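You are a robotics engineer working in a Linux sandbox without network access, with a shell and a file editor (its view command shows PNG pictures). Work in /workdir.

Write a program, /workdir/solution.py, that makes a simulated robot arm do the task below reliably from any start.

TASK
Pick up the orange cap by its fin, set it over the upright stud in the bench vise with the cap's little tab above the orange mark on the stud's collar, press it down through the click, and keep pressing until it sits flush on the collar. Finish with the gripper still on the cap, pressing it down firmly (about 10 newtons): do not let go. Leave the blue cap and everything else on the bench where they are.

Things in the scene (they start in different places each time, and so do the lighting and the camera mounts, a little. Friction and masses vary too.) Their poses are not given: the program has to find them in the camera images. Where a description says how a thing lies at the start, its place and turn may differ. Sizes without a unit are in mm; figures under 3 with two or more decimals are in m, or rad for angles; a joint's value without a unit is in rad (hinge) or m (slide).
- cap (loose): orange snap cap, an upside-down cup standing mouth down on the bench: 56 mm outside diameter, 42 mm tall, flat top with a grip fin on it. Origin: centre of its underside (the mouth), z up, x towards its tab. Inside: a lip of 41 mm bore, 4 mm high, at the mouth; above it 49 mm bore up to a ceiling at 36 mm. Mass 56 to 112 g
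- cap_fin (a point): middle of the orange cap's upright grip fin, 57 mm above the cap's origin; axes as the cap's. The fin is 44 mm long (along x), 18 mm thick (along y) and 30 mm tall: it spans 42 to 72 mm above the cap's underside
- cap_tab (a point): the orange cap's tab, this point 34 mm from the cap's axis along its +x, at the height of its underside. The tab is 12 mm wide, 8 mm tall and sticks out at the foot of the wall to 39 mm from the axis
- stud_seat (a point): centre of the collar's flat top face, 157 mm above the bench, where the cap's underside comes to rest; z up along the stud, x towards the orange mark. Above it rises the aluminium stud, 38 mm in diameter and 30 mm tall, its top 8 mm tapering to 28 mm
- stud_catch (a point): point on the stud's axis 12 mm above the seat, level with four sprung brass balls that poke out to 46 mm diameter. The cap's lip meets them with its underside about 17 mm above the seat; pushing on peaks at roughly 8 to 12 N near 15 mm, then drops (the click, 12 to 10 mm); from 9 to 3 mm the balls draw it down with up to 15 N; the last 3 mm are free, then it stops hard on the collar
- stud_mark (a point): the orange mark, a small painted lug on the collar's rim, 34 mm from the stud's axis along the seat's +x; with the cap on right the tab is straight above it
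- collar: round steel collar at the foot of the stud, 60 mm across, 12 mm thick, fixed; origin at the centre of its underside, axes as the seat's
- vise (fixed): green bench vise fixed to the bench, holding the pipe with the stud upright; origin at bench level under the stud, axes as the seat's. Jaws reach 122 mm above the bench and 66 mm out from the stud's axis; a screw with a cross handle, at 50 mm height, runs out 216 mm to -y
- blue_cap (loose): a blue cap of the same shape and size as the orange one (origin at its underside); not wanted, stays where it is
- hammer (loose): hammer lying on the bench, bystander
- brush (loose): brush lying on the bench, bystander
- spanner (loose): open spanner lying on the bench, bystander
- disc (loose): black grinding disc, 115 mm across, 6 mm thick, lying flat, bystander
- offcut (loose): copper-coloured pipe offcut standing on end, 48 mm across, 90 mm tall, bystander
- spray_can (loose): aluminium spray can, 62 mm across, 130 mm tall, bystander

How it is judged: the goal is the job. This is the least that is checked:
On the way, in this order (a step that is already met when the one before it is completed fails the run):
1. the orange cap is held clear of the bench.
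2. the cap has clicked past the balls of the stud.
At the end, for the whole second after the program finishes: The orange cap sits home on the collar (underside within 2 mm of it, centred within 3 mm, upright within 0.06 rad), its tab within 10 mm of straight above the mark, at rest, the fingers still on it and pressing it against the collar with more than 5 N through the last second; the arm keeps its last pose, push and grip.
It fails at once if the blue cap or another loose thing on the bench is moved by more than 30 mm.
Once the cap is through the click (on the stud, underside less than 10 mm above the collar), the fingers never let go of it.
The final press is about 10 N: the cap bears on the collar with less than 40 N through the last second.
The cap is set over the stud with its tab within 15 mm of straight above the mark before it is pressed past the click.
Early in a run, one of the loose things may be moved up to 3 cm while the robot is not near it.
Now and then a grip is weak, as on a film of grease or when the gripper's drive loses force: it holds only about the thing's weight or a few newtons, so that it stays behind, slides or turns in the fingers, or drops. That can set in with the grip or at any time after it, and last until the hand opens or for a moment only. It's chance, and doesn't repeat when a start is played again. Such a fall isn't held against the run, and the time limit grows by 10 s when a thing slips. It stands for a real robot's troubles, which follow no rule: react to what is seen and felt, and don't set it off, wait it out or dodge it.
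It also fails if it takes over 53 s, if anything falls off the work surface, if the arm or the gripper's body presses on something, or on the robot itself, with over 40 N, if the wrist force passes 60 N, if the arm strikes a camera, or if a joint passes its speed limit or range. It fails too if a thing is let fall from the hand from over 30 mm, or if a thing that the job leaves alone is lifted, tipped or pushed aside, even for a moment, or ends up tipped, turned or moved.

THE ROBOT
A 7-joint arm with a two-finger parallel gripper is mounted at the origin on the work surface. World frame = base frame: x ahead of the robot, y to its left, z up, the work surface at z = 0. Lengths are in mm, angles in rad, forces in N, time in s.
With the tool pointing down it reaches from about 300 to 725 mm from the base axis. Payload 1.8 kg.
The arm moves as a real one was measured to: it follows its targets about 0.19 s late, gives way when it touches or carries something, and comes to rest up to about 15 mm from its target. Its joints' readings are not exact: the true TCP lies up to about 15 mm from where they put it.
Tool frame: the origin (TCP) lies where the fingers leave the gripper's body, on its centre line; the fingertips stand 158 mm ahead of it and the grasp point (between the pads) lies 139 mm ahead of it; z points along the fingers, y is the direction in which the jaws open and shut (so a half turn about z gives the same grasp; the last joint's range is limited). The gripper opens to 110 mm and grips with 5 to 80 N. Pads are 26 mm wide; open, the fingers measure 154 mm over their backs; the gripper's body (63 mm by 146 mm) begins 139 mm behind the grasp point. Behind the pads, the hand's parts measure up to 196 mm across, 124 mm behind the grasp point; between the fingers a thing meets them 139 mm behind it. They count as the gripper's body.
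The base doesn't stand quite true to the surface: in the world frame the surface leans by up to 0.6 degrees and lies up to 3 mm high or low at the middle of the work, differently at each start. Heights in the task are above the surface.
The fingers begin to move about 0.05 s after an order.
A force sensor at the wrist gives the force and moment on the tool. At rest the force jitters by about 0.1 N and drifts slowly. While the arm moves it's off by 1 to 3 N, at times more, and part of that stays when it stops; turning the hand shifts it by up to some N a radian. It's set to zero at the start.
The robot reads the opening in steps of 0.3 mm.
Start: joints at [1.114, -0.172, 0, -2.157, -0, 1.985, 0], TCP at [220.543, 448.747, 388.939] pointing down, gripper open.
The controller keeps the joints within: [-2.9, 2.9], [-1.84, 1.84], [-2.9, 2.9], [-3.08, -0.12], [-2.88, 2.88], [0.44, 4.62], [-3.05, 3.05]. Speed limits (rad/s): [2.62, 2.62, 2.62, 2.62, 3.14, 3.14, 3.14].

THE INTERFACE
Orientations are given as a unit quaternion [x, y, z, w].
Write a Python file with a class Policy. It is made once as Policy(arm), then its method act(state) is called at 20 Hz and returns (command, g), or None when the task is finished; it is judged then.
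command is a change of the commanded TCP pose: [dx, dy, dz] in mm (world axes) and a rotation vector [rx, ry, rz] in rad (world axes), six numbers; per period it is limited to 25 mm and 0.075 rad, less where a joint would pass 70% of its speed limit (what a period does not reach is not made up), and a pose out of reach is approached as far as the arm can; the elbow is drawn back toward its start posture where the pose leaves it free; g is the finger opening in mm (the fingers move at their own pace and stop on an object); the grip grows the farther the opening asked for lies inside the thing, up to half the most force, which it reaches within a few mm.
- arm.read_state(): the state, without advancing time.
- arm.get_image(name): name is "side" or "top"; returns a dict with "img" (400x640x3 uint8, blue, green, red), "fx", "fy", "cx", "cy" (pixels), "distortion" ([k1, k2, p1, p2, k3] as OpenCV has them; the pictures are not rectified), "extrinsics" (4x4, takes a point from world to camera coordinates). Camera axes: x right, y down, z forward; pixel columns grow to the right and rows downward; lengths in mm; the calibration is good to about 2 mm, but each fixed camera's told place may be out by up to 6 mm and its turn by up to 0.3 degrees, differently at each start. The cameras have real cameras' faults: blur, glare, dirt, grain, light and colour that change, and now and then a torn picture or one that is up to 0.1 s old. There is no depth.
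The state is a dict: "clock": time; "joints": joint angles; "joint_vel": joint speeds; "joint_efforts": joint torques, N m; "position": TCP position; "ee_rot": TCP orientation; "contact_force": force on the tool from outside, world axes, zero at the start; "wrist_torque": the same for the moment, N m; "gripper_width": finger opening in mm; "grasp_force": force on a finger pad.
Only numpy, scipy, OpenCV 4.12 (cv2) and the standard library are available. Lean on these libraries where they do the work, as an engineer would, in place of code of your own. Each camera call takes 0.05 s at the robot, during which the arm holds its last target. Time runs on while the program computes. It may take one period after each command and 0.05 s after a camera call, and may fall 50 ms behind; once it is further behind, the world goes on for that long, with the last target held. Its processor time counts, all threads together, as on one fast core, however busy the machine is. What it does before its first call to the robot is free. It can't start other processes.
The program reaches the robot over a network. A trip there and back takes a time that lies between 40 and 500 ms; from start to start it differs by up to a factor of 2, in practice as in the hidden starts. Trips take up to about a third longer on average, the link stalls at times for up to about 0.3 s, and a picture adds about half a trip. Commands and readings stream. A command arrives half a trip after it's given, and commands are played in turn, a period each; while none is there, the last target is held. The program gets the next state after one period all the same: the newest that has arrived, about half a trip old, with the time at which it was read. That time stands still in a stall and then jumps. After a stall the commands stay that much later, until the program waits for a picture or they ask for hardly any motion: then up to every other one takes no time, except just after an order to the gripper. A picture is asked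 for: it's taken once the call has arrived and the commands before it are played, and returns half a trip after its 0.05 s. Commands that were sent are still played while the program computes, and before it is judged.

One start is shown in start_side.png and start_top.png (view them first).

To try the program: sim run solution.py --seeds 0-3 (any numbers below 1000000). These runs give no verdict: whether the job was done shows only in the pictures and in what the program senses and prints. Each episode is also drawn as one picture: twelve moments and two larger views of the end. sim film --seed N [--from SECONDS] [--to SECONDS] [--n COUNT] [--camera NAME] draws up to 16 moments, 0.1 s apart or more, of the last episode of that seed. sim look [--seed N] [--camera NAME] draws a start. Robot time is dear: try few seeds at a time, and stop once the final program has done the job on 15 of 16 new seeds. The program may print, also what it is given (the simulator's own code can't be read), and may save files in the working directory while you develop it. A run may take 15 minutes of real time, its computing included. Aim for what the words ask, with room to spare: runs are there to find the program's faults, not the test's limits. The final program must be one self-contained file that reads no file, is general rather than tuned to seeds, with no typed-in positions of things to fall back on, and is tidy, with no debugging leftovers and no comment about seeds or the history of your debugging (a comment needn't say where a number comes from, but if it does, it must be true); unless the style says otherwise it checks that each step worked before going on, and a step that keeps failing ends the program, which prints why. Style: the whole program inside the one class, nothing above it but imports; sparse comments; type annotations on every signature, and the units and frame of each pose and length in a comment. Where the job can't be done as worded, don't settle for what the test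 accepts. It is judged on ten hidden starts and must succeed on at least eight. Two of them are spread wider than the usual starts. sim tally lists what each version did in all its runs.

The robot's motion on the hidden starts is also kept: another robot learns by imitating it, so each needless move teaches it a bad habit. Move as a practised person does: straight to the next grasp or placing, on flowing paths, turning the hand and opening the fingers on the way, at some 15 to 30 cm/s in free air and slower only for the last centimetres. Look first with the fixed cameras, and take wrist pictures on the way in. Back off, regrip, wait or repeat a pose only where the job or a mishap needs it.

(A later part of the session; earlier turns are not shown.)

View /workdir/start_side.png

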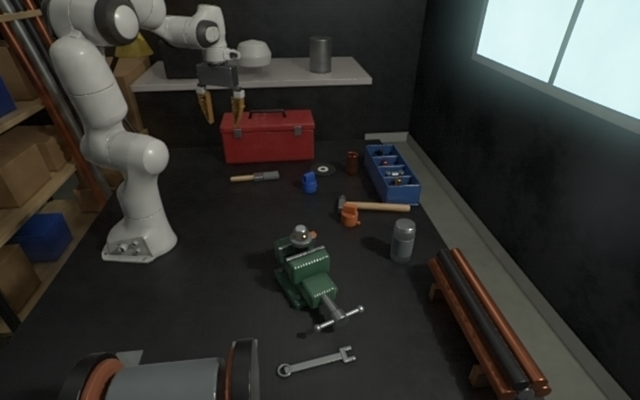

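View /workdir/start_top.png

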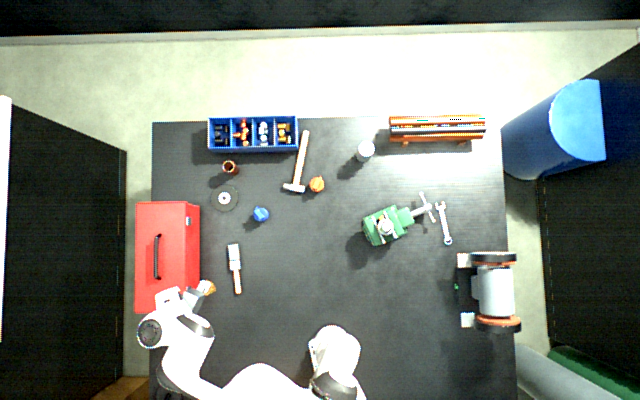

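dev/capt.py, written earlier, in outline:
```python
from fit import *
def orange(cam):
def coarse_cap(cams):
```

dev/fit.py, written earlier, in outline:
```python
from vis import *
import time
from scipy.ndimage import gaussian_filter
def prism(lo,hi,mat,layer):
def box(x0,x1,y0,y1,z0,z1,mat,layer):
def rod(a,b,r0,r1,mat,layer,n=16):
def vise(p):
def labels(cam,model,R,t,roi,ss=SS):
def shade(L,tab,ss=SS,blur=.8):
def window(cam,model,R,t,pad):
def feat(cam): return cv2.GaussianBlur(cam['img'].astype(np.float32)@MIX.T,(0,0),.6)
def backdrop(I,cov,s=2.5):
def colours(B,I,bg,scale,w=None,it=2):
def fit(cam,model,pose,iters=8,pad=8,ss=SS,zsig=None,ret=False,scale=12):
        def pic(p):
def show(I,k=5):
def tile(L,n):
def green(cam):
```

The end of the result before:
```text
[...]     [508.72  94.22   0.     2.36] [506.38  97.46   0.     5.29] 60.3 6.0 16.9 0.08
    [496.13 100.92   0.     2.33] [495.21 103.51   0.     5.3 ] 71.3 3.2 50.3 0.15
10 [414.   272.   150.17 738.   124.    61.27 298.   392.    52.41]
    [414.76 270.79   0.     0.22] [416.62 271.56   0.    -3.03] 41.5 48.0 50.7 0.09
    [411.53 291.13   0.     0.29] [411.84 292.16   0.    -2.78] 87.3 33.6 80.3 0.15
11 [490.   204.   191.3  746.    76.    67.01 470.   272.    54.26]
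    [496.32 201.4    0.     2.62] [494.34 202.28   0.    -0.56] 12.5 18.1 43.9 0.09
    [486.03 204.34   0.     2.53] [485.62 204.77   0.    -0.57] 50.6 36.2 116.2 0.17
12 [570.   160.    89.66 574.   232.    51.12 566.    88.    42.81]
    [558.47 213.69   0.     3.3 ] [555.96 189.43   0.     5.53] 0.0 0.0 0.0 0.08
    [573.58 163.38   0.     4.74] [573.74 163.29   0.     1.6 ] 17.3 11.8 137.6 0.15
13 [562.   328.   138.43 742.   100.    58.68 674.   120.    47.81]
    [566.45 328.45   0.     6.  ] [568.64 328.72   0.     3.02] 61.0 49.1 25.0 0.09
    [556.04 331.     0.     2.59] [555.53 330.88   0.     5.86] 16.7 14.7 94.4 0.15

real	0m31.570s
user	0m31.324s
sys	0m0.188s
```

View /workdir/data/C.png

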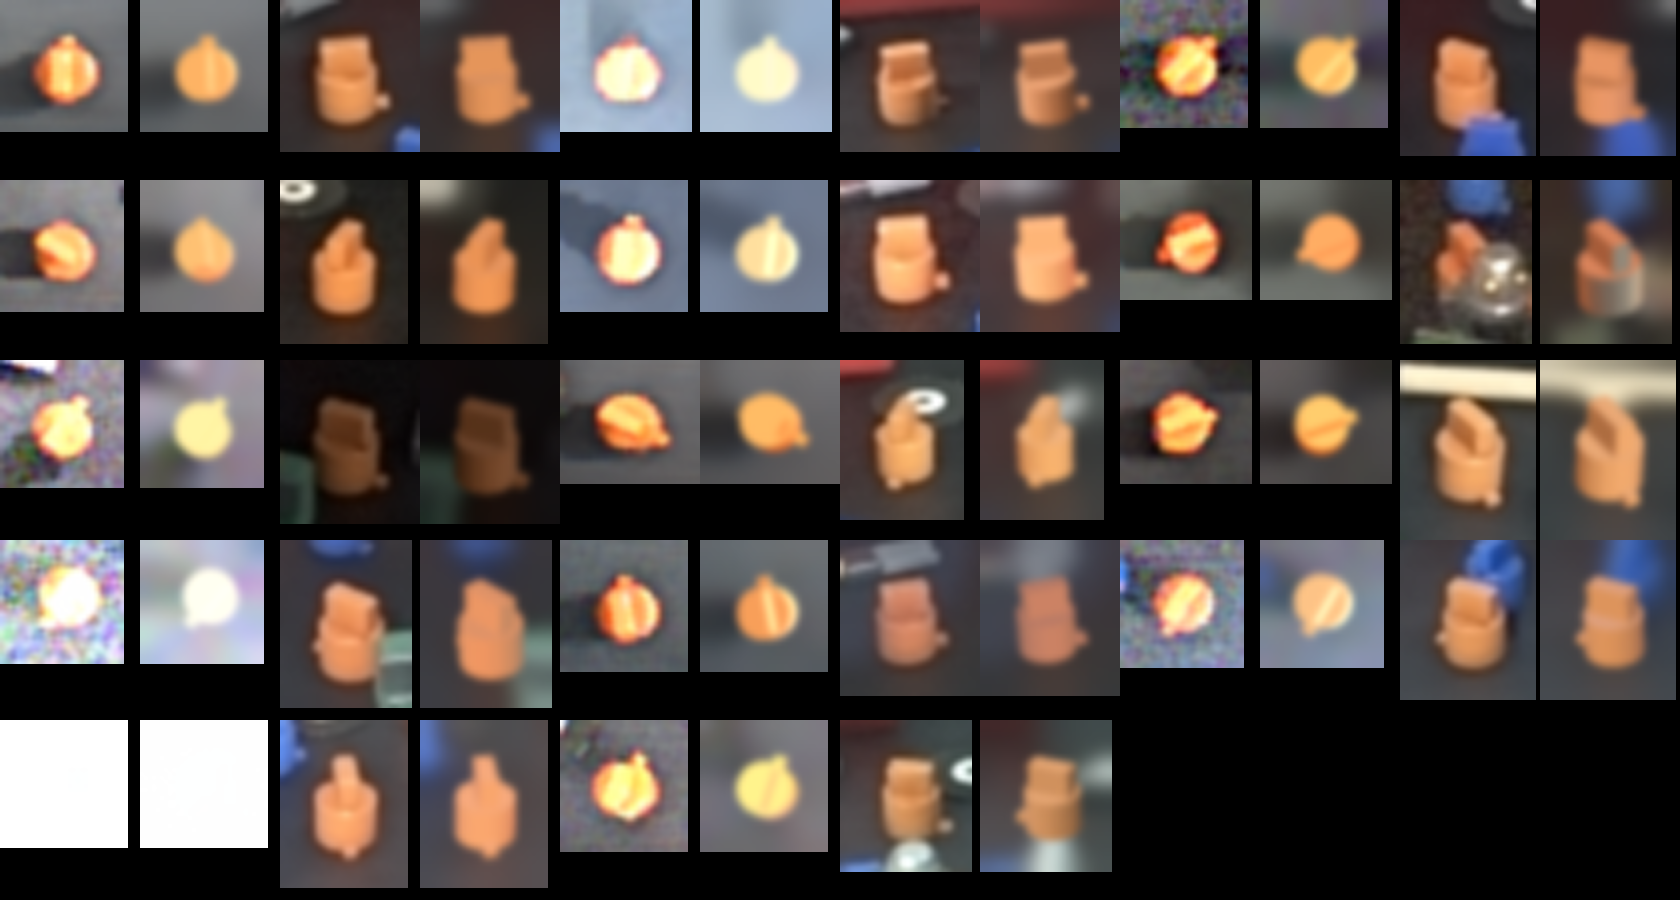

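```bash
cd /workdir; cat > dev/exp1.py <<'E'
import sys; sys.path.insert(0,'/workdir/dev')
from capt import *
class Policy:
    def __init__(s,arm):
        s.arm=arm;s.gen=s.run();s.log=[];s.pics=[];s.g=110;s.tag=''
    def act(s,st):
        s.st=st
        try: d=next(s.gen)
        except StopIteration:
            pickle.dump((s.log,s.pics,s.info),open('/workdir/data/exp_%d.pkl'%int(s.info['cap'][0]),'wb'));return None
        s.log.append(dict(st,cmd=s.c.copy(),tag=s.tag,g=s.g));return [*d[:3],0,0,d[3]],s.g
    def go(s,t,T):
        a=s.c.copy();n=int(T*20)
        for i in range(1,n+1):
            u=i/n;c=a+(np.array(t)-a)*(3*u*u-2*u**3);d=c-s.c;s.c=c;yield d
    def wait(s,T):
        for i in range(int(T*20)):yield np.zeros(4)
    def pic(s,tag):
        for n in('top','side'):
            im=s.arm.get_image(n);s.pics.append((tag,n,im,s.arm.read_state()))
    def pose(s):
        R=Rot.from_quat(s.st['ee_rot']).as_matrix();return np.r_[s.st['position'],np.arctan2(R[1,0],R[0,0])]
    def servo(s,t,T):
        for i in range(int(T*20)):
            d=.12*(t-s.pose());s.c=s.c+d;yield d
    def run(s):
        s.c=s.pose();s.pic('start');top,side=dict(s.pics[0][2]),dict(s.pics[1][2])
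        M=vise(pickle.load(open('/workdir/data/VP.pkl','rb')))
        v=fit(side,M,coarse_vise(side,M),ss=3)[0];v2=fit(top,M,v)[0];v=(v+v2)/2
        c=coarse_cap([top,side]);Y=np.arange(24)*np.pi/12
        P=[fit(cam,CAP[:1]+[rod((0,0,42),(0,0,72),16,16,0,1)],[*c[0,:2],0,0],iters=5)[0] for cam in (top,side)]
        y=Y[(scan(top,P[0],Y)+scan(side,P[1],Y)).argmin()];cap=np.r_[(P[0][:3]*.6+P[1][:3]*.4),(y+np.pi-.4)%(2*np.pi)-np.pi+.4]
        s.info=dict(cap=cap,v=v);print(cap,v)
        s.g=60;s.tag='go';t=cap+[0,0,158+100,0];yield from s.go(t,2.5);s.tag='w';yield from s.wait(1);s.pic('hover')
        s.tag='servo';yield from s.servo(t,1.5);s.pic('hover2');off=s.c-t
        s.tag='down';t=cap+[0,0,158+52,0];yield from s.go(t+off,1);yield from s.wait(.5);s.pic('low')
        s.tag='close';s.g=0;yield from s.wait(1.2);s.pic('grip')
        s.tag='lift';yield from s.go(s.c+[0,0,180,0],1.2);yield from s.wait(.5);s.pic('lift')
        t=v+[0,0,158+52+187+20,0];s.tag='carry';yield from s.go(t,2);s.tag='w';yield from s.wait(.6);s.tag='servo';yield from s.servo(t,1.5);s.pic('over')
        s.tag='ins';f0=s.st['contact_force'][2]
        for i in range(160):
            if s.st['contact_force'][2]-f0>18:break
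            d=np.array([0,0,-.7,0]);s.c=s.c+d;yield d
        s.tag='hold';yield from s.wait(1.5);s.pic('end')
E
sim run dev/exp1.py --seeds 0-0; sim run dev/exp1.py --seeds 3-3;sim run dev/exp1.py --seeds 8-8; ls pics data
```

```text
seed 0: ran (24.07 s, 0.33 s of it while the program computed)
  peaks (forces smoothed over 0.04 s; joint_speed as a share of its limit): {'wrist_N': 16.01, 'joint_speed': 0.19}
  printed:
    [458.39 241.7    0.     0.  ] [ 520.31 -126.54    0.     -0.45]
seed 0 drawn, picture: /workdir/pics/film_15_0.png
1 run
seed 3: ran (26.66 s, 0.41 s of it while the program computed)
  peaks (forces smoothed over 0.04 s; joint_speed as a share of its limit): {'wrist_N': 19.64, 'joint_speed': 0.17}
  printed:
    [604.61 224.74   0.     1.05] [ 587.75 -295.84    0.      0.09]
seed 3 drawn, picture: /workdir/pics/film_16_3.png
1 run
seed 8: ran (26.58 s, 0.33 s of it while the program computed)
  peaks (forces smoothed over 0.04 s; joint_speed as a share of its limit): {'wrist_N': 21.41, 'joint_speed': 0.4}
  printed:
    [675.68  -5.01   0.    -1.31] [520.65 -59.68   0.     0.28]
seed 8 drawn, picture: /workdir/pics/film_17_8.png
1 run
data:
C.png
S.png
T.png
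V.png
VP.pkl
W.png
exp_458.pkl
exp_604.pkl
exp_675.pkl
probe_1799221475311.pkl
probe_1799221475764.pkl
probe_1799221494395.pkl
probe_1799221495118.pkl
probe_1799221495504.pkl
probe_1799221495549.pkl
probe_1799221499611.pkl
probe_1799221501018.pkl
probe_1799221501335.pkl
probe_1799221501356.pkl
probe_1799221505429.pkl
probe_1799221507155.pkl
probe_1799221507222.pkl
probe_1799221507525.pkl
vp.pkl

pics:
film_15_0.png
film_16_3.png
film_17_8.png
look_1.png
```

View /workdir/pics/film_16_3.png

```bash
cd /workdir; python3 -c "import matplotlib; print(matplotlib.__version__)"; cat > dev/l1.py <<'E'
from fit import *
import sys
np.set_printoptions(suppress=True,precision=1,linewidth=200)
log,pics,info=pickle.load(open(sys.argv[1],'rb'))
for i,l in enumerate(log):
    if i%int(sys.argv[2]):continue
    R=Rot.from_quat(l['ee_rot']).as_matrix()
    print('%5.2f %-6s'%(l['clock'],l['tag']),l['cmd'][:3],l['position']-l['cmd'][:3],'yaw %.3f tilt'%(np.arctan2(R[1,0],R[0,0])-l['cmd'][3]),R[:2,2]*1000,'F',l['contact_force'],'M',l['wrist_torque']*100,'%.1f %.1f'%(l['gripper_width'],l['grasp_force']))
E
python3 dev/l1.py data/exp_604.pkl 3
```

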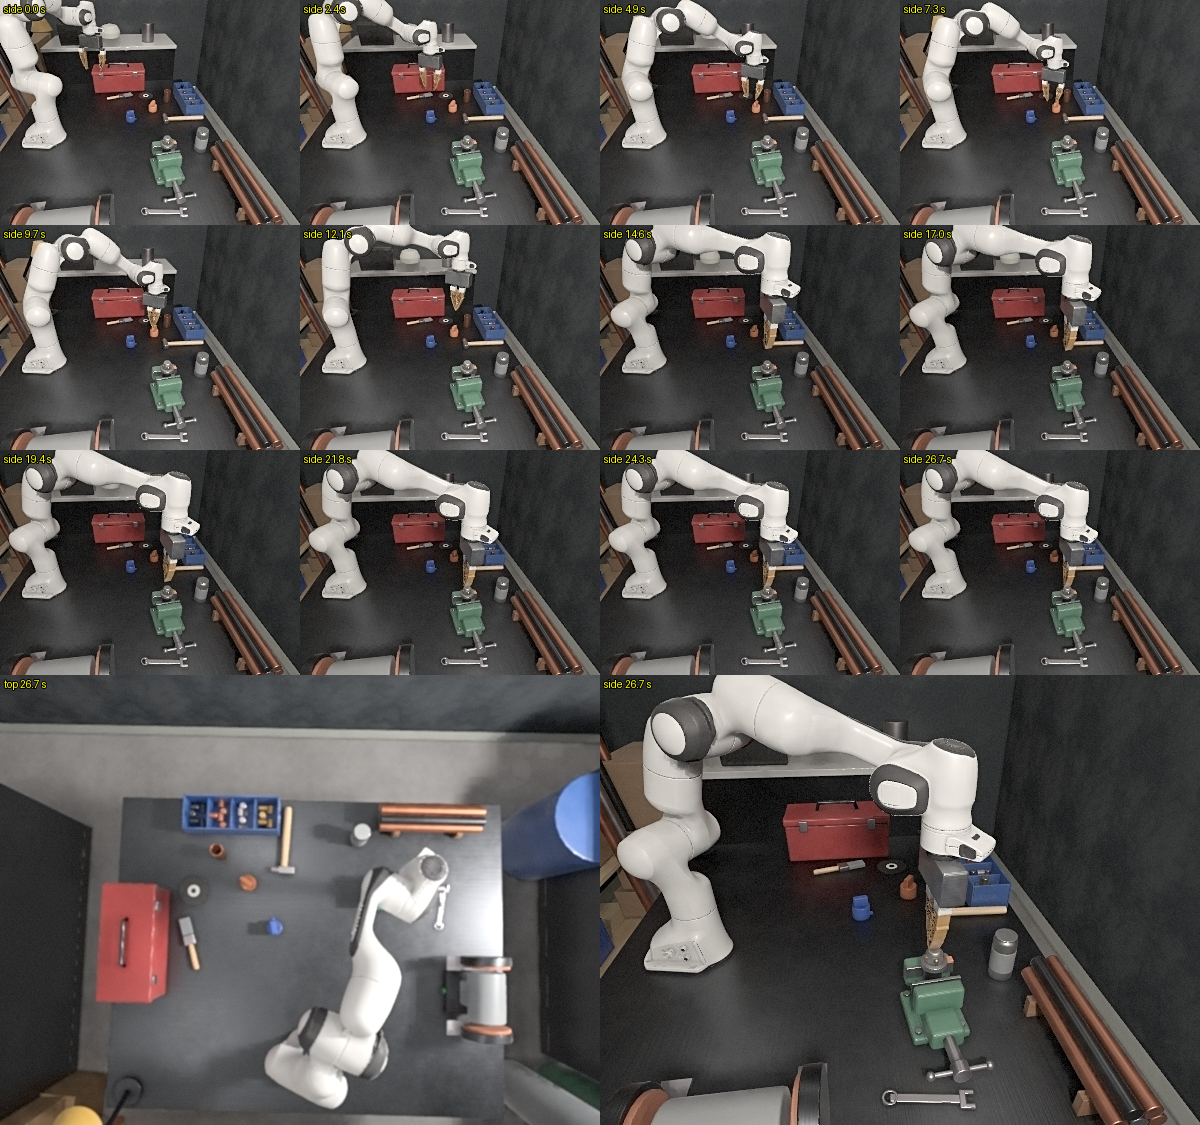

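```text
 0.00 go     [221.1 448.6 388.5] [-0.5  0.3  0.2] yaw 0.000 tilt [-0.2 -0.4] F [0. 0. 0.] M [-0.1 -0.2 -0.3] 110.4 0.0
 0.78 go     [227.6 444.8 386.3] [-7.   4.1  2.4] yaw 0.001 tilt [-0.2 -0.5] F [-0.1  0.2 -0. ] M [-0.5  1.1  0.1] 105.8 0.0
 0.94 go     [241.1 436.9 381.7] [-20.1  11.8   6.9] yaw 0.003 tilt [-0.3 -0.5] F [-0.5  0.1 -0.1] M [ 3.   4.8 -0.3] 63.6 0.0
 1.08 go     [260.5 425.5 375.1] [-35.4  20.3  12.3] yaw -0.003 tilt [-2.3 -2.3] F [-0.6  0.1 -0.8] M [ 6.5  9.1 -0.7] 60.1 0.0
 1.23 go     [285.  411.3 366.8] [-47.6  26.4  16.9] yaw -0.007 tilt [-8.  -7.2] F [-1.2  0.6  0.3] M [ 4.1  7.5 -0.4] 60.1 0.0
 1.38 go     [313.4 394.7 357.1] [-55.8  31.1  20.4] yaw -0.009 tilt [-12.9  -6.9] F [-0.9  0.1  0.7] M [ 4.5  3.3 -0.7] 60.1 0.0
 1.54 go     [344.8 376.4 346.4] [-60.2  33.7  22.2] yaw -0.010 tilt [-14.9  -5.2] F [-0.5 -1.5 -1. ] M [3.  0.1 0.3] 60.1 0.0
 1.69 go     [378.2 356.9 335. ] [-64.8  35.8  23.8] yaw -0.011 tilt [-15.3  -3.4] F [1.  0.8 1. ] M [ 1.6 -1.3 -0.2] 60.1 0.0
 1.82 go     [412.6 336.8 323.3] [-71.6  38.9  26. ] yaw -0.010 tilt [-15.1  -1.2] F [-0.  -0.3  0.4] M [ 2.8 -2.7  0.1] 60.1 0.0
 1.98 go     [447.  316.7 311.6] [-72.8  36.   24.2] yaw -0.010 tilt [-12.8   0.1] F [ 0.5 -0.2 -0. ] M [-0.6 -2.7 -0.1] 60.1 0.0
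 2.13 go     [480.4 297.2 300.3] [-74.2  32.8  23. ] yaw -0.008 tilt [-8.7 -2.8] F [-0.7 -0.7  0.3] M [-2.7 -0.5 -0.4] 60.1 0.0
 2.28 go     [511.8 278.9 289.6] [-72.6  29.4  22.7] yaw -0.006 tilt [-1.9 -9.6] F [ 1.   0.1 -0.1] M [-3.3 -2.9 -0. ] 60.1 0.0
 2.43 go     [540.2 262.3 279.9] [-69.   26.1  22. ] yaw -0.005 tilt [  0.4 -12.8] F [-0.  -0.8  1.2] M [-2.1 -2.3  0. ] 60.1 0.0
 2.58 go     [564.7 248.  271.6] [-63.1  22.4  20. ] yaw -0.006 tilt [ -0.5 -13.3] F [ 0.5 -0.6 -1.4] M [-2.5 -3.5  0.3] 60.1 0.0
 2.73 go     [584.1 236.7 265. ] [-54.7  17.7  16.8] yaw -0.007 tilt [ -2.1 -14.1] F [1.  0.2 0.2] M [-1.8 -4.4  0.4] 60.1 0.0
 2.88 go     [597.6 228.8 260.4] [-43.5  11.4  12.6] yaw -0.009 tilt [ -2.  -15.3] F [-0.1 -0.6 -0.7] M [-2.3 -4.9 -0.4] 60.1 0.0
 3.03 go     [604.2 225.  258.2] [-29.3   3.6   7.5] yaw -0.012 tilt [  0.6 -17.1] F [ 0.  -0.8 -0.7] M [-5.1 -6.3  0.3] 60.1 0.0
 3.17 w      [604.6 224.7 258. ] [-15.4  -3.1   2.3] yaw -0.014 tilt [  3.4 -18.2] F [ 0.1  0.4 -0.7] M [-4.5 -6.3  0. ] 60.1 0.0
 3.33 w      [604.6 224.7 258. ] [-6.4 -5.8 -1.5] yaw -0.014 tilt [  5.2 -18.1] F [ 0.5 -0.9 -0.5] M [-4.9 -5.4 -0. ] 60.1 0.0
 3.49 w      [604.6 224.7 258. ] [-4.1 -4.2 -2.5] yaw -0.013 tilt [  5.3 -14.3] F [ 0.  -0.3 -0.1] M [-0.8 -1.1 -0. ] 60.1 0.0
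 3.64 w      [604.6 224.7 258. ] [-4.  -2.2 -2. ] yaw -0.011 tilt [ 5.1 -9.6] F [ 0.  -0.2 -0.2] M [-0.2  0.6 -0.1] 60.1 0.0
 3.79 w      [604.6 224.7 258. ] [-3.9 -1.5 -2. ] yaw -0.010 tilt [ 4.2 -5.7] F [ 0.  -0.  -0.3] M [-1.9  0.7  0.4] 60.1 0.0
 3.93 w      [604.6 224.7 258. ] [-3.8 -1.4 -2.1] yaw -0.011 tilt [ 2.8 -2.3] F [-0.1  0.  -0.1] M [-3.2  0.6  0.1] 60.1 0.0
 4.08 w      [604.6 224.7 258. ] [-3.7 -1.3 -2.3] yaw -0.011 tilt [1.3 1. ] F [-0.2 -0.1 -0.2] M [-4.6  0.2  0.5] 60.1 0.0
 4.50 servo  [605.9 225.1 258.9] [-5.  -1.1 -3.5] yaw -0.015 tilt [-1.1  7.3] F [-0.3 -0.2 -0.2] M [-5.9 -0.7  0.3] 60.1 0.0
 4.64 servo  [607.2 225.3 259.8] [-6.1 -1.  -4.1] yaw -0.019 tilt [-0.9  8.5] F [-0.5  0.  -0.2] M [-6.1  0.5 -0.1] 60.1 0.0
 4.79 servo  [608.3 225.3 260.4] [-6.4 -0.4 -3.6] yaw -0.021 tilt [ 1.  10.3] F [-0.2 -0.  -0.4] M [-6.3  0.4 -0.1] 60.1 0.0
 4.94 servo  [609.  225.2 260.5] [-5.9 -0.1 -2.4] yaw -0.021 tilt [ 3.8 11.5] F [-0.4 -0.  -0.4] M [-6.7  1.1 -0. ] 60.1 0.0
 5.09 servo  [609.3 225.1 260.2] [-5.1  0.  -1.3] yaw -0.022 tilt [ 5.9 12. ] F [-0.  -0.3 -0.2] M [-6.2  0.4 -0.4] 60.1 0.0
 5.24 servo  [609.2 225.  259.9] [-4.3  0.  -0.9] yaw -0.022 tilt [ 6.6 12.1] F [ 0.  -0.2 -0.2] M [-6.6  0.4 -0.3] 60.1 0.0
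 5.39 servo  [609.  224.9 259.6] [-3.8  0.  -1.1] yaw -0.021 tilt [ 6.2 11.8] F [-0.1 -0.  -0.3] M [-6.7  1.  -0.7] 60.1 0.0
 5.54 servo  [608.8 224.8 259.6] [-3.6 -0.  -1.6] yaw -0.020 tilt [ 5.5 11.5] F [ 0.1 -0.2 -0.5] M [-6.8  1.1  0.6] 60.1 0.0
 5.70 servo  [608.6 224.8 259.6] [-3.4  0.  -1.8] yaw -0.018 tilt [ 5.1 11.4] F [-0.1  0.1 -0.3] M [-6.7  0.5 -0. ] 60.1 0.0
 5.84 servo  [608.4 224.8 259.7] [-3.2  0.1 -2. ] yaw -0.016 tilt [ 4.8 11.4] F [ 0.  -0.2 -0.3] M [-6.3  1.2  0.2] 60.1 0.0
 6.24 down   [608.4 224.8 256.8] [-3.2 -0.1  0.7] yaw -0.014 tilt [ 4.3 11.8] F [-0.  -0.1 -0.1] M [-7.   0.5 -0.2] 60.1 0.0
 6.39 down   [608.4 224.8 249.3] [-3.2 -0.   8.1] yaw -0.014 tilt [ 4.2 11.8] F [ 0.   0.1 -0.2] M [-6.7  1.1 -0.2] 60.1 0.0
 6.54 down   [608.4 224.8 239.3] [-3.4 -0.  16.6] yaw -0.013 tilt [ 1.9 11.2] F [-0.2  0.1  0.1] M [-6.3 -1.   0.1] 60.1 0.0
 6.70 down   [608.4 224.8 228.6] [-4.1 -0.4 21.3] yaw -0.012 tilt [-7.   8.1] F [-0.2  0.5  0.2] M [-5.3 -2.1 -0.2] 60.1 0.0
 6.85 down   [608.4 224.8 219.2] [-3.8 -0.5 21.5] yaw -0.012 tilt [-13.9   5.3] F [-0.4 -0.  -0.4] M [-6.2 -1.6 -0.3] 60.1 0.0
 6.99 down   [608.4 224.8 213.1] [-2.7 -0.2 19. ] yaw -0.011 tilt [-14.8   4.1] F [-5.5 -1.6 18.3] M [-75.1 170.1  -8.5] 59.8 10.9
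 7.14 down   [608.4 224.8 211.7] [-2.1  0.1 21. ] yaw -0.010 tilt [-11.    5.2] F [-3.4 -1.1 11.1] M [-49.1  92.2  -4.4] 59.8 6.0
 7.30 down   [608.4 224.8 211.7] [-1.8  0.1 21. ] yaw -0.009 tilt [-10.    5.7] F [-3.1 -1.2 10.9] M [-48.6  86.2  -3.9] 59.8 5.6
 7.44 down   [608.4 224.8 211.7] [-1.7  0.1 21. ] yaw -0.009 tilt [-9.7  5.9] F [-3.3 -1.1 11. ] M [-48.9  86.3  -4.5] 59.8 5.6
 7.60 down   [608.4 224.8 211.7] [-1.7  0.  20.9] yaw -0.008 tilt [-9.6  6. ] F [-3.3 -1.3 11.2] M [-49.9  88.   -4.9] 59.8 5.7
 8.03 close  [608.4 224.8 211.7] [-1.7 -0.  20.9] yaw -0.007 tilt [-9.6  6.2] F [-3.3 -1.2 11.8] M [-50.5  90.5  -4.3] 59.8 5.9
 8.18 close  [608.4 224.8 211.7] [ 2.8 -1.7 20. ] yaw -0.006 tilt [8.6 6.6] F [ 2.2 -2.  10. ] M [-55.1 -73.4  -2.7] 15.0 5.4
 8.32 close  [608.4 224.8 211.7] [ 4.4 -2.7 20.3] yaw -0.008 tilt [13.9  8.3] F [-0.5 -1.8 10.8] M [-60.3  17.1   0.9] 0.8 5.5
 8.47 close  [608.4 224.8 211.7] [ 4.3 -2.6 20.3] yaw -0.008 tilt [13.9  8.2] F [-0.7 -2.3 11.3] M [-71.4  25.9   1.1] 0.5 5.8
 8.62 close  [608.4 224.8 211.7] [ 4.4 -2.6 20.3] yaw -0.007 tilt [13.8  8.3] F [-0.6 -2.1 11.2] M [-70.5  26.    0.7] 0.5 5.8
 8.78 close  [608.4 224.8 211.7] [ 4.4 -2.6 20.3] yaw -0.007 tilt [13.7  8.4] F [-0.8 -2.  11.5] M [-70.8  25.9   0.8] 0.5 5.9
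 8.93 close  [608.4 224.8 211.7] [ 4.4 -2.6 20.3] yaw -0.006 tilt [13.7  8.5] F [-0.6 -2.1 11.7] M [-69.5  24.1   0.3] 0.5 6.0
 9.08 close  [608.4 224.8 211.7] [ 4.4 -2.6 20.2] yaw -0.006 tilt [13.6  8.5] F [-0.5 -1.9 11.7] M [-68.8  23.3   0.5] 0.5 6.1
 9.47 lift   [608.4 224.8 219.4] [ 4.4 -2.7 12.5] yaw -0.005 tilt [13.5  8.7] F [-0.6 -2.1 12.1] M [-67.9  21.5   0.5] 0.5 6.2
 9.62 lift   [608.4 224.8 239.8] [ 4.4 -2.7 -7.8] yaw -0.005 tilt [13.6  8.7] F [-0.5 -2.1 11.4] M [-67.3  19.7   0.2] 0.5 5.9
 9.78 lift   [608.4 224.8 268.7] [  4.3  -2.4 -35.9] yaw -0.004 tilt [14.  9.] F [ 0.3 -1.1  2.7] M [-39.7  -9.1  -0. ] 0.5 1.4
 9.93 lift   [608.4 224.8 301.7] [  2.6  -0.5 -64.8] yaw -0.001 tilt [4.6 7.8] F [ 0.3 -0.3 -1.5] M [-6.9  5.4  0.3] 0.5 0.0
10.07 lift   [608.4 224.8 334.8] [  2.7   1.7 -76.8] yaw 0.002 tilt [-1.   8.4] F [ 0.7  1.1 -1.8] M [-5.5  1.1 -0.3] 0.5 0.0
10.22 lift   [608.4 224.8 363.6] [  3.3   2.3 -71.8] yaw 0.003 tilt [ 0.9 11.2] F [ 0.1 -0.2 -0.5] M [-6.3 -1.5 -0.1] 0.5 0.0
10.38 lift   [608.4 224.8 384. ] [  2.4   1.8 -52.1] yaw 0.003 tilt [ 4.3 14.7] F [-0.4  1.   0.4] M [-8.1  0.5 -0.3] 0.5 0.0
10.53 lift   [608.4 224.8 391.7] [  0.9   1.2 -29. ] yaw 0.004 tilt [ 5.9 16.9] F [-0.7 -0.   0.6] M [-9.3  1.8 -0. ] 0.5 0.0
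10.68 lift   [608.4 224.8 391.7] [ 0.3  0.9 -9.5] yaw 0.005 tilt [ 6.4 17.8] F [-0.6 -0.2  0.2] M [-9.   2.6  0. ] 0.5 0.0
10.82 lift   [608.4 224.8 391.7] [ 0.5  0.9 -3.1] yaw 0.005 tilt [ 6.2 17.8] F [0.1 0.1 0.5] M [-7.6 -0.4  0.1] 0.5 0.0
10.97 lift   [608.4 224.8 391.7] [ 0.1  0.7 -3.1] yaw 0.005 tilt [ 3.9 16.6] F [-0.1 -0.  -0.3] M [-8.4  0.1 -0.1] 0.5 0.0
11.44 carry  [608.2 221.  391.9] [ 0.1  4.4 -3.4] yaw 0.013 tilt [ 3.  16.2] F [-0.  -0.1 -0.5] M [-8.3  1.  -0. ] 0.5 0.0
11.58 carry  [607.5 202.4 392.8] [ 0.8 22.8 -4.3] yaw 0.047 tilt [ 3.  16.2] F [-0.4  0.4 -0.3] M [-4.7  1.9  0.2] 0.5 0.0
11.73 carry  [606.2 170.6 394.3] [ 3.5 50.5 -5.8] yaw 0.098 tilt [ 2.7 16. ] F [-0.2  1.3 -0.8] M [5.3 4.2 0.2] 0.5 0.0
11.88 carry  [604.6 128.3 396.4] [ 9.5 76.4 -8.2] yaw 0.143 tilt [ 1.6 14.1] F [1.5 1.7 0.1] M [11.9 -1.7  0.6] 0.5 0.0
12.03 carry  [602.6  78.1 398.8] [ 14.8  92.8 -10.2] yaw 0.177 tilt [-1.9  7.8] F [ 0.8  0.8 -1.1] M [ 7.5 -3.6  0.4] 0.5 0.0
12.18 carry  [600.4  22.6 401.5] [ 17.5 102.7 -10.2] yaw 0.204 tilt [-4.9  2. ] F [-0.6 -0.3  0.2] M [ 3.2 -4.   0.4] 0.5 0.0
12.34 carry  [598.1 -35.5 404.4] [ 17.3 106.5  -8.9] yaw 0.219 tilt [-6.6 -2. ] F [-0.1 -0.3  0.1] M [ 2.4 -2.9  0.2] 0.5 0.0
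12.49 carry  [595.8 -93.7 407.2] [ 15.6 108.4  -8.1] yaw 0.227 tilt [-6.9 -4.8] F [ 1.4 -0.1 -0. ] M [ 1.7 -1.8  0.3] 0.5 0.0
12.64 carry  [ 593.6 -149.2  409.9] [ 13.1 103.8  -7.8] yaw 0.224 tilt [-4.9 -8.5] F [ 0.9 -1.   0.4] M [-2.1 -0.5 -0.2] 0.5 0.0
12.79 carry  [ 591.6 -199.4  412.3] [ 7.5 94.4 -9. ] yaw 0.211 tilt [ -4.7 -13.7] F [ 0.8 -0.5  0. ] M [-5.5 -4.8 -0.1] 0.5 0.0
12.93 carry  [ 589.9 -241.7  414.4] [-0.1 84.9 -8.4] yaw 0.194 tilt [ -0.1 -16. ] F [ 1.   0.8 -0.7] M [-7.   3.7  0.2] 0.5 0.0
13.08 carry  [ 588.6 -273.5  415.9] [-5.7 68.5 -5.6] yaw 0.160 tilt [  6.3 -15.1] F [-0.4 -1.5  0.3] M [-8.6  4.9 -0.4] 0.5 0.0
13.23 carry  [ 587.9 -292.1  416.8] [-8.4 48.2 -4. ] yaw 0.119 tilt [  7.9 -14.4] F [-1.2 -2.  -0.1] M [-10.8   5.2  -0.7] 0.5 0.0
13.39 w      [ 587.7 -295.8  417. ] [-8.8 22.1 -3.5] yaw 0.066 tilt [  6.2 -14.2] F [-0.3 -1.4  0.2] M [-8.2  2.7 -0.4] 0.5 0.0
13.54 w      [ 587.7 -295.8  417. ] [-8.2  3.1 -3.7] yaw 0.030 tilt [  3.6 -15.7] F [-0.9 -1.8 -1.5] M [-13.2   1.7  -0.3] 0.5 0.0
13.69 w      [ 587.7 -295.8  417. ] [-6.4 -3.4 -4.2] yaw 0.017 tilt [  1.5 -16.5] F [-0.3 -1.2 -0.2] M [-9.2  0.9 -0.2] 0.5 0.0
13.84 w      [ 587.7 -295.8  417. ] [-3.7 -1.3 -4.2] yaw 0.015 tilt [  2.5 -13. ] F [-0.  -0.7 -0.3] M [ 0.6 -1.1 -0.7] 0.5 0.0
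13.99 servo  [ 588.  -295.9  417.4] [-2.4  1.  -4.1] yaw 0.017 tilt [ 4.7 -8.9] F [-0.2 -0.4 -0. ] M [ 0.8  0.  -0.2] 0.5 0.0
14.13 servo  [ 588.7 -296.4  418.7] [-2.6  1.7 -5.3] yaw 0.021 tilt [ 6.7 -5.3] F [-0.2 -0.3 -0.3] M [-1.6  1.2  0.3] 0.5 0.0
14.28 servo  [ 589.3 -296.7  420. ] [-3.2  1.7 -6.3] yaw 0.023 tilt [ 8.3 -1.6] F [ 0.1 -0.4 -0.4] M [-3.4  2.7 -0.4] 0.5 0.0
14.43 servo  [ 589.8 -297.   420.9] [-3.4  2.  -6. ] yaw 0.021 tilt [10.1  1.6] F [ 0.2 -0.5 -0.3] M [-3.7  2.4 -0.3] 0.5 0.0
14.58 servo  [ 590.1 -297.3  421.2] [-3.2  2.4 -4.6] yaw 0.017 tilt [12.2  4.7] F [-0.1 -0.7 -0.2] M [-4.8  3.2 -0.5] 0.5 0.0
14.73 servo  [ 590.2 -297.7  421.1] [-2.5  2.9 -3.4] yaw 0.014 tilt [13.9  7.5] F [-0.3 -0.2 -0.1] M [-5.6  3.1 -0.3] 0.5 0.0
14.88 servo  [ 590.1 -298.   420.8] [-1.8  3.  -2.7] yaw 0.011 tilt [14.7  9.1] F [-0.4 -0.5 -0.3] M [-4.3  2.8  0.2] 0.5 0.0
14.93 servo  [ 589.9 -298.3  420.4] [-1.4  3.1 -2.4] yaw 0.009 tilt [14.7  9.2] F [-0.2 -0.6 -0.2] M [-4.5  3.5 -0.3] 0.5 0.0
15.18 servo  [ 589.6 -298.4  420.1] [-1.1  2.6 -2.7] yaw 0.009 tilt [14.2  9.6] F [-0.  -0.6 -0.2] M [-5.9  3.6 -0.7] 0.5 0.0
15.33 servo  [ 589.3 -298.4  420. ] [-0.9  2.3 -2.7] yaw 0.008 tilt [14.   9.8] F [-0.  -0.5 -0.4] M [-6.2  3.5 -0.7] 0.5 0.0
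15.49 ins    [ 589.2 -298.3  419.3] [-0.7  2.2 -2.2] yaw 0.008 tilt [13.5  9.7] F [-0.1 -0.6 -0.4] M [-5.3  3.5 -0.5] 0.5 0.0
16.08 ins    [ 589.2 -298.3  417.2] [-0.9  1.7 -0.7] yaw 0.011 tilt [12.4 10.1] F [ 0.1 -0.5 -0.3] M [-6.2  2.5 -0.9] 0.5 0.0
16.22 ins    [ 589.2 -298.3  415.1] [-0.9  1.8  1.3] yaw 0.011 tilt [12.1 10. ] F [ 0.1 -0.5  0.2] M [-5.4  2.6 -0.8] 0.5 0.0
16.38 ins    [ 589.2 -298.3  413. ] [-0.7  1.8  2.3] yaw 0.011 tilt [10.5 10.6] F [ 0.1 -0.7  0.1] M [-5.7  1.9 -0.6] 0.5 0.0
16.52 ins    [ 589.2 -298.3  410.9] [-0.6  1.6  2.8] yaw 0.011 tilt [ 8.1 11.5] F [-0.  -0.7 -0.2] M [-6.1  1.8 -0.5] 0.5 0.0
16.68 ins    [ 589.2 -298.3  408.8] [-0.5  1.5  3.2] yaw 0.011 tilt [ 5.6 12.6] F [-0.1 -0.7 -0.1] M [-6.6  1.7 -0.9] 0.5 0.0
16.82 ins    [ 589.2 -298.3  406.7] [-0.3  1.4  3.7] yaw 0.011 tilt [ 3.4 13.5] F [-0.2 -0.7 -0.3] M [-6.3  0.3 -0.7] 0.5 0.0
16.98 ins    [ 589.2 -298.3  404.6] [-0.1  1.3  4. ] yaw 0.011 tilt [ 0.9 14.7] F [-0.1 -0.5 -0.1] M [-6.5  0.2 -0.3] 0.5 0.0
17.12 ins    [ 589.2 -298.3  402.5] [-0.   1.2  4.7] yaw 0.011 tilt [-1.1 15.6] F [ 0.4 -0.4 -0. ] M [-6.6 -1.2 -0.3] 0.5 0.0
17.27 ins    [ 589.2 -298.3  400.4] [-0.2  1.3  4.9] yaw 0.011 tilt [-4.1 17.1] F [ 0.4 -0.7 -0.6] M [-6.8 -1.3 -0.3] 0.5 0.0
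17.42 ins    [ 589.2 -298.3  398.3] [-0.4  1.3  5.1] yaw 0.011 tilt [-5.6 17.8] F [ 0.1 -0.5 -0.1] M [-7.  -1.3 -0.9] 0.5 0.0
17.58 ins    [ 589.2 -298.3  396.2] [-0.3  1.3  4.9] yaw 0.011 tilt [-5.9 18. ] F [ 0.  -0.4 -0.3] M [-7.1 -1.7 -0.2] 0.5 0.0
17.73 ins    [ 589.2 -298.3  394.1] [-0.3  1.2  4.9] yaw 0.010 tilt [-6. 18.] F [ 0.3 -0.3 -0.2] M [-7.  -2.1 -0.2] 0.5 0.0
17.87 ins    [ 589.2 -298.3  392. ] [-0.3  1.2  5.1] yaw 0.010 tilt [-6. 18.] F [-0.1 -0.1 -0.2] M [-7.4 -2.3  0.1] 0.5 0.0
18.03 ins    [ 589.2 -298.3  389.9] [-0.3  1.2  4.9] yaw 0.010 tilt [-6.1 18.1] F [ 0.1 -0.7  0.2] M [-7.7 -1.7 -0.1] 0.5 0.0
18.18 ins    [ 589.2 -298.3  387.8] [-0.3  1.2  4.9] yaw 0.010 tilt [-6.1 18.1] F [ 0.5 -0.9 -0.2] M [-8.1 -2.  -0.7] 0.5 0.0
18.32 ins    [ 589.2 -298.3  385.7] [-0.3  1.2  5.2] yaw 0.010 tilt [-6.1 18.1] F [ 0.5 -0.3  0.3] M [-7.2 -1.5 -0.4] 0.5 0.0
18.48 ins    [ 589.2 -298.3  383.6] [-0.3  1.2  5. ] yaw 0.010 tilt [-6.1 18.1] F [ 0.2 -0.5 -0.2] M [-7.9 -1.8 -0.4] 0.5 0.0
18.62 ins    [ 589.2 -298.3  381.5] [-0.3  1.2  5. ] yaw 0.010 tilt [-6.1 18.1] F [ 0.3 -0.4 -0.1] M [-7.8 -1.4 -0.6] 0.5 0.0
18.78 ins    [ 589.2 -298.3  379.4] [-0.3  1.2  4.9] yaw 0.010 tilt [-6.1 18.1] F [ 0.2 -0.5 -0.3] M [-6.8 -1.2 -0.2] 0.5 0.0
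18.93 ins    [ 589.2 -298.3  377.3] [-0.3  1.2  5.1] yaw 0.010 tilt [-6.1 18.2] F [ 0.2 -0.3  0. ] M [-7.2 -1.5 -0.4] 0.5 0.0
19.08 ins    [ 589.2 -298.3  375.2] [-0.3  1.2  4.9] yaw 0.010 tilt [-6.1 18.2] F [ 0.1 -0.6 -0.1] M [-7.6 -1.8 -0.4] 0.5 0.0
19.23 ins    [ 589.2 -298.3  373.1] [-0.3  1.2  5.1] yaw 0.010 tilt [-6.1 18.2] F [-0.2 -0.8 -0.3] M [-8.  -1.8 -0.6] 0.5 0.0
19.38 ins    [ 589.2 -298.3  371. ] [-0.3  1.2  5. ] yaw 0.010 tilt [-6.1 18.2] F [ 0.1 -0.9 -0. ] M [-7.7 -2.1 -0.3] 0.5 0.0
19.53 ins    [ 589.2 -298.3  368.9] [-0.3  1.2  5. ] yaw 0.010 tilt [-6.1 18.2] F [ 0.3 -0.6 -0. ] M [-7.9 -2.6 -0.6] 0.5 0.0
19.68 ins    [ 589.2 -298.3  366.8] [-0.3  1.2  5. ] yaw 0.010 tilt [-6.2 18.2] F [ 0.3 -0.3  0.2] M [-7.8 -2.  -0.8] 0.5 0.0
19.83 ins    [ 589.2 -298.3  364.7] [-0.3  1.2  5. ] yaw 0.010 tilt [-6.2 18.2] F [ 0.5 -0.8 -0. ] M [-7.5 -2.  -0.2] 0.5 0.0
19.98 ins    [ 589.2 -298.3  362.6] [-0.3  1.2  5. ] yaw 0.010 tilt [-6.2 18.2] F [-0.1 -0.2  0.2] M [-7.4 -2.1 -0.1] 0.5 0.0
20.12 ins    [ 589.2 -298.3  360.5] [-0.3  1.2  5.1] yaw 0.010 tilt [-6.2 18.2] F [ 0.1 -0.5 -0.4] M [-7.3 -2.  -0.1] 0.5 0.0
20.27 ins    [ 589.2 -298.3  358.4] [-0.3  1.2  5.1] yaw 0.010 tilt [-6.2 18.2] F [-0.1 -0.4 -0.1] M [-7.6 -1.5 -0.3] 0.5 0.0
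20.43 ins    [ 589.2 -298.3  356.3] [-0.3  1.2  5.1] yaw 0.010 tilt [-6.2 18.2] F [-0.2 -0.5 -0.2] M [-7.4 -1.4 -0.6] 0.5 0.0
20.57 ins    [ 589.2 -298.3  354.2] [-0.3  1.2  5.2] yaw 0.010 tilt [-6.2 18.2] F [ 0.3 -0.5 -0.1] M [-7.6 -1.6  0. ] 0.5 0.0
20.73 ins    [ 589.2 -298.3  352.1] [-0.3  1.2  5. ] yaw 0.010 tilt [-6.2 18.2] F [-0.4 -0.6 -0.1] M [-8.2 -1.9 -0.2] 0.5 0.0
20.88 ins    [ 589.2 -298.3  350. ] [-0.3  1.2  5.1] yaw 0.010 tilt [-6.2 18.2] F [ 0.2 -0.2  0.1] M [-7.5 -1.9 -0.4] 0.5 0.0
21.02 ins    [ 589.2 -298.3  347.9] [-0.3  1.2  5.1] yaw 0.010 tilt [-6.2 18.2] F [-0.1 -0.1 -0.3] M [-7.4 -1.   0. ] 0.5 0.0
21.18 ins    [ 589.2 -298.3  345.8] [-0.3  1.2  5. ] yaw 0.010 tilt [-6.3 18.2] F [ 0.3 -0.3 -0.2] M [-7.9 -1.5 -0.9] 0.5 0.0
21.32 ins    [ 589.2 -298.3  343.7] [-0.3  1.2  5.3] yaw 0.010 tilt [-6.3 18.2] F [ 0.1 -0.3 -0.3] M [-7.5 -2.4  0.3] 0.5 0.0
21.48 ins    [ 589.2 -298.3  341.6] [-0.3  1.2  5.1] yaw 0.010 tilt [-6.3 18.2] F [ 0.3 -0.1  0.1] M [-7.6 -1.8 -0.1] 0.5 0.0
21.62 ins    [ 589.2 -298.3  339.5] [-0.2  1.1  6.7] yaw 0.010 tilt [-6.  18.1] F [-0.6 -0.4  2.7] M [ 9.  23.6 -0.2] 0.5 1.7
21.78 ins    [ 589.2 -298.3  337.4] [-0.2  1.1  8.7] yaw 0.010 tilt [-5.8 18.3] F [-0.9 -0.   3.6] M [14.4 34.9  0.7] 0.5 1.8
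21.93 ins    [ 589.2 -298.3  335.3] [-0.2  1.1 10.7] yaw 0.009 tilt [-5.7 18.3] F [-1.2  0.1  5.3] M [21.9 47.4  1.2] 0.5 2.5
22.07 ins    [ 589.2 -298.3  333.2] [-0.3  1.1 12.7] yaw 0.009 tilt [-5.6 18.4] F [-1.6  0.3  6.1] M [29.5 60.8  1.8] 0.5 3.1
22.23 ins    [ 589.2 -298.3  331.1] [-0.3  1.1 14.6] yaw 0.009 tilt [-5.4 18.4] F [-2.   0.5  7.7] M [38.3 75.1  2.4] 0.5 3.8
22.38 ins    [ 589.2 -298.3  329. ] [-0.3  1.  16.6] yaw 0.009 tilt [-5.3 18.5] F [-2.5  0.8  9. ] M [46.9 88.8  3.1] 0.5 4.5
22.53 ins    [ 589.2 -298.3  326.9] [-0.3  1.  18.6] yaw 0.009 tilt [-5.2 18.5] F [-2.6  0.8 10.3] M [ 55.3 103.    3.4] 0.5 5.2
22.68 ins    [ 589.2 -298.3  324.8] [-0.3  1.  20.6] yaw 0.009 tilt [-5.  18.6] F [-3.2  1.  11.8] M [ 63.6 117.2   4. ] 0.5 5.9
22.82 ins    [ 589.2 -298.3  322.7] [-0.3  1.  22.7] yaw 0.009 tilt [-4.8 18.6] F [-3.5  1.2 12.9] M [ 69.8 126.    4.1] 0.5 6.4
22.98 ins    [ 589.2 -298.3  320.6] [-0.4  1.1 24.7] yaw 0.009 tilt [-4.  18.3] F [-3.5  1.5 14.1] M [ 74.3 134.2   3.9] 0.5 7.0
23.12 ins    [ 589.2 -298.3  318.5] [-0.6  1.1 26.7] yaw 0.009 tilt [-3.  17.8] F [-3.7  1.4 15. ] M [ 78.2 140.1   4.1] 0.5 7.5
23.27 ins    [ 589.2 -298.3  316.4] [-0.8  1.2 28.7] yaw 0.008 tilt [-1.9 17.4] F [-3.9  1.6 15.9] M [ 82.6 146.7   4.7] 0.5 8.0
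23.43 ins    [ 589.2 -298.3  314.3] [-1.   1.3 30.8] yaw 0.008 tilt [-0.7 16.9] F [-3.9  1.5 16.8] M [ 87.4 154.8   5. ] 0.5 8.5
23.57 hold   [ 589.2 -298.3  312.9] [-1.2  1.4 32.1] yaw 0.008 tilt [ 0.4 16.4] F [-4.2  1.8 17.9] M [ 91.4 160.8   5.3] 0.5 9.0
23.73 hold   [ 589.2 -298.3  312.9] [-1.3  1.5 32. ] yaw 0.008 tilt [ 1.6 15.9] F [-4.4  1.9 19.2] M [ 95.5 167.6   5.5] 0.5 9.5
23.88 hold   [ 589.2 -298.3  312.9] [-1.5  1.5 32.1] yaw 0.008 tilt [ 2.4 15.5] F [-4.5  2.  18.9] M [ 94.2 165.1   4.9] 0.5 9.5
24.02 hold   [ 589.2 -298.3  312.9] [-1.5  1.6 32.1] yaw 0.008 tilt [ 2.6 15.4] F [-4.4  2.  19. ] M [ 93.6 165.2   5.5] 0.5 9.5
24.18 hold   [ 589.2 -298.3  312.9] [-1.5  1.6 32.1] yaw 0.008 tilt [ 2.7 15.3] F [-4.5  1.9 18.8] M [ 94.5 164.6   5.6] 0.5 9.5
24.32 hold   [ 589.2 -298.3  312.9] [-1.5  1.6 32.1] yaw 0.008 tilt [ 2.7 15.3] F [-4.5  1.8 18.9] M [ 94.3 164.8   5.3] 0.5 9.5
24.48 hold   [ 589.2 -298.3  312.9] [-1.5  1.6 32.1] yaw 0.008 tilt [ 2.8 15.3] F [-4.4  1.8 18.8] M [ 93.7 164.9   5.1] 0.5 9.5
24.62 hold   [ 589.2 -298.3  312.9] [-1.5  1.6 32. ] yaw 0.008 tilt [ 2.8 15.3] F [-4.4  1.8 18.8] M [ 93.7 165.2   5.6] 0.5 9.5
24.78 hold   [ 589.2 -298.3  312.9] [-1.5  1.6 32.1] yaw 0.008 tilt [ 2.8 15.3] F [-4.6  1.9 18.9] M [ 93.8 164.5   5.7] 0.5 9.5
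24.93 hold   [ 589.2 -298.3  312.9] [-1.5  1.6 32.1] yaw 0.008 tilt [ 2.8 15.3] F [-4.4  1.8 18.8] M [ 94.1 164.9   5.9] 0.5 9.5
Traceback (most recent call last):
  File "<string>", line 1, in <module>
    import matplotlib; print(matplotlib.__version__)
    ^^^^^^^^^^^^^^^^^
ModuleNotFoundError: No module named 'matplotlib'
```

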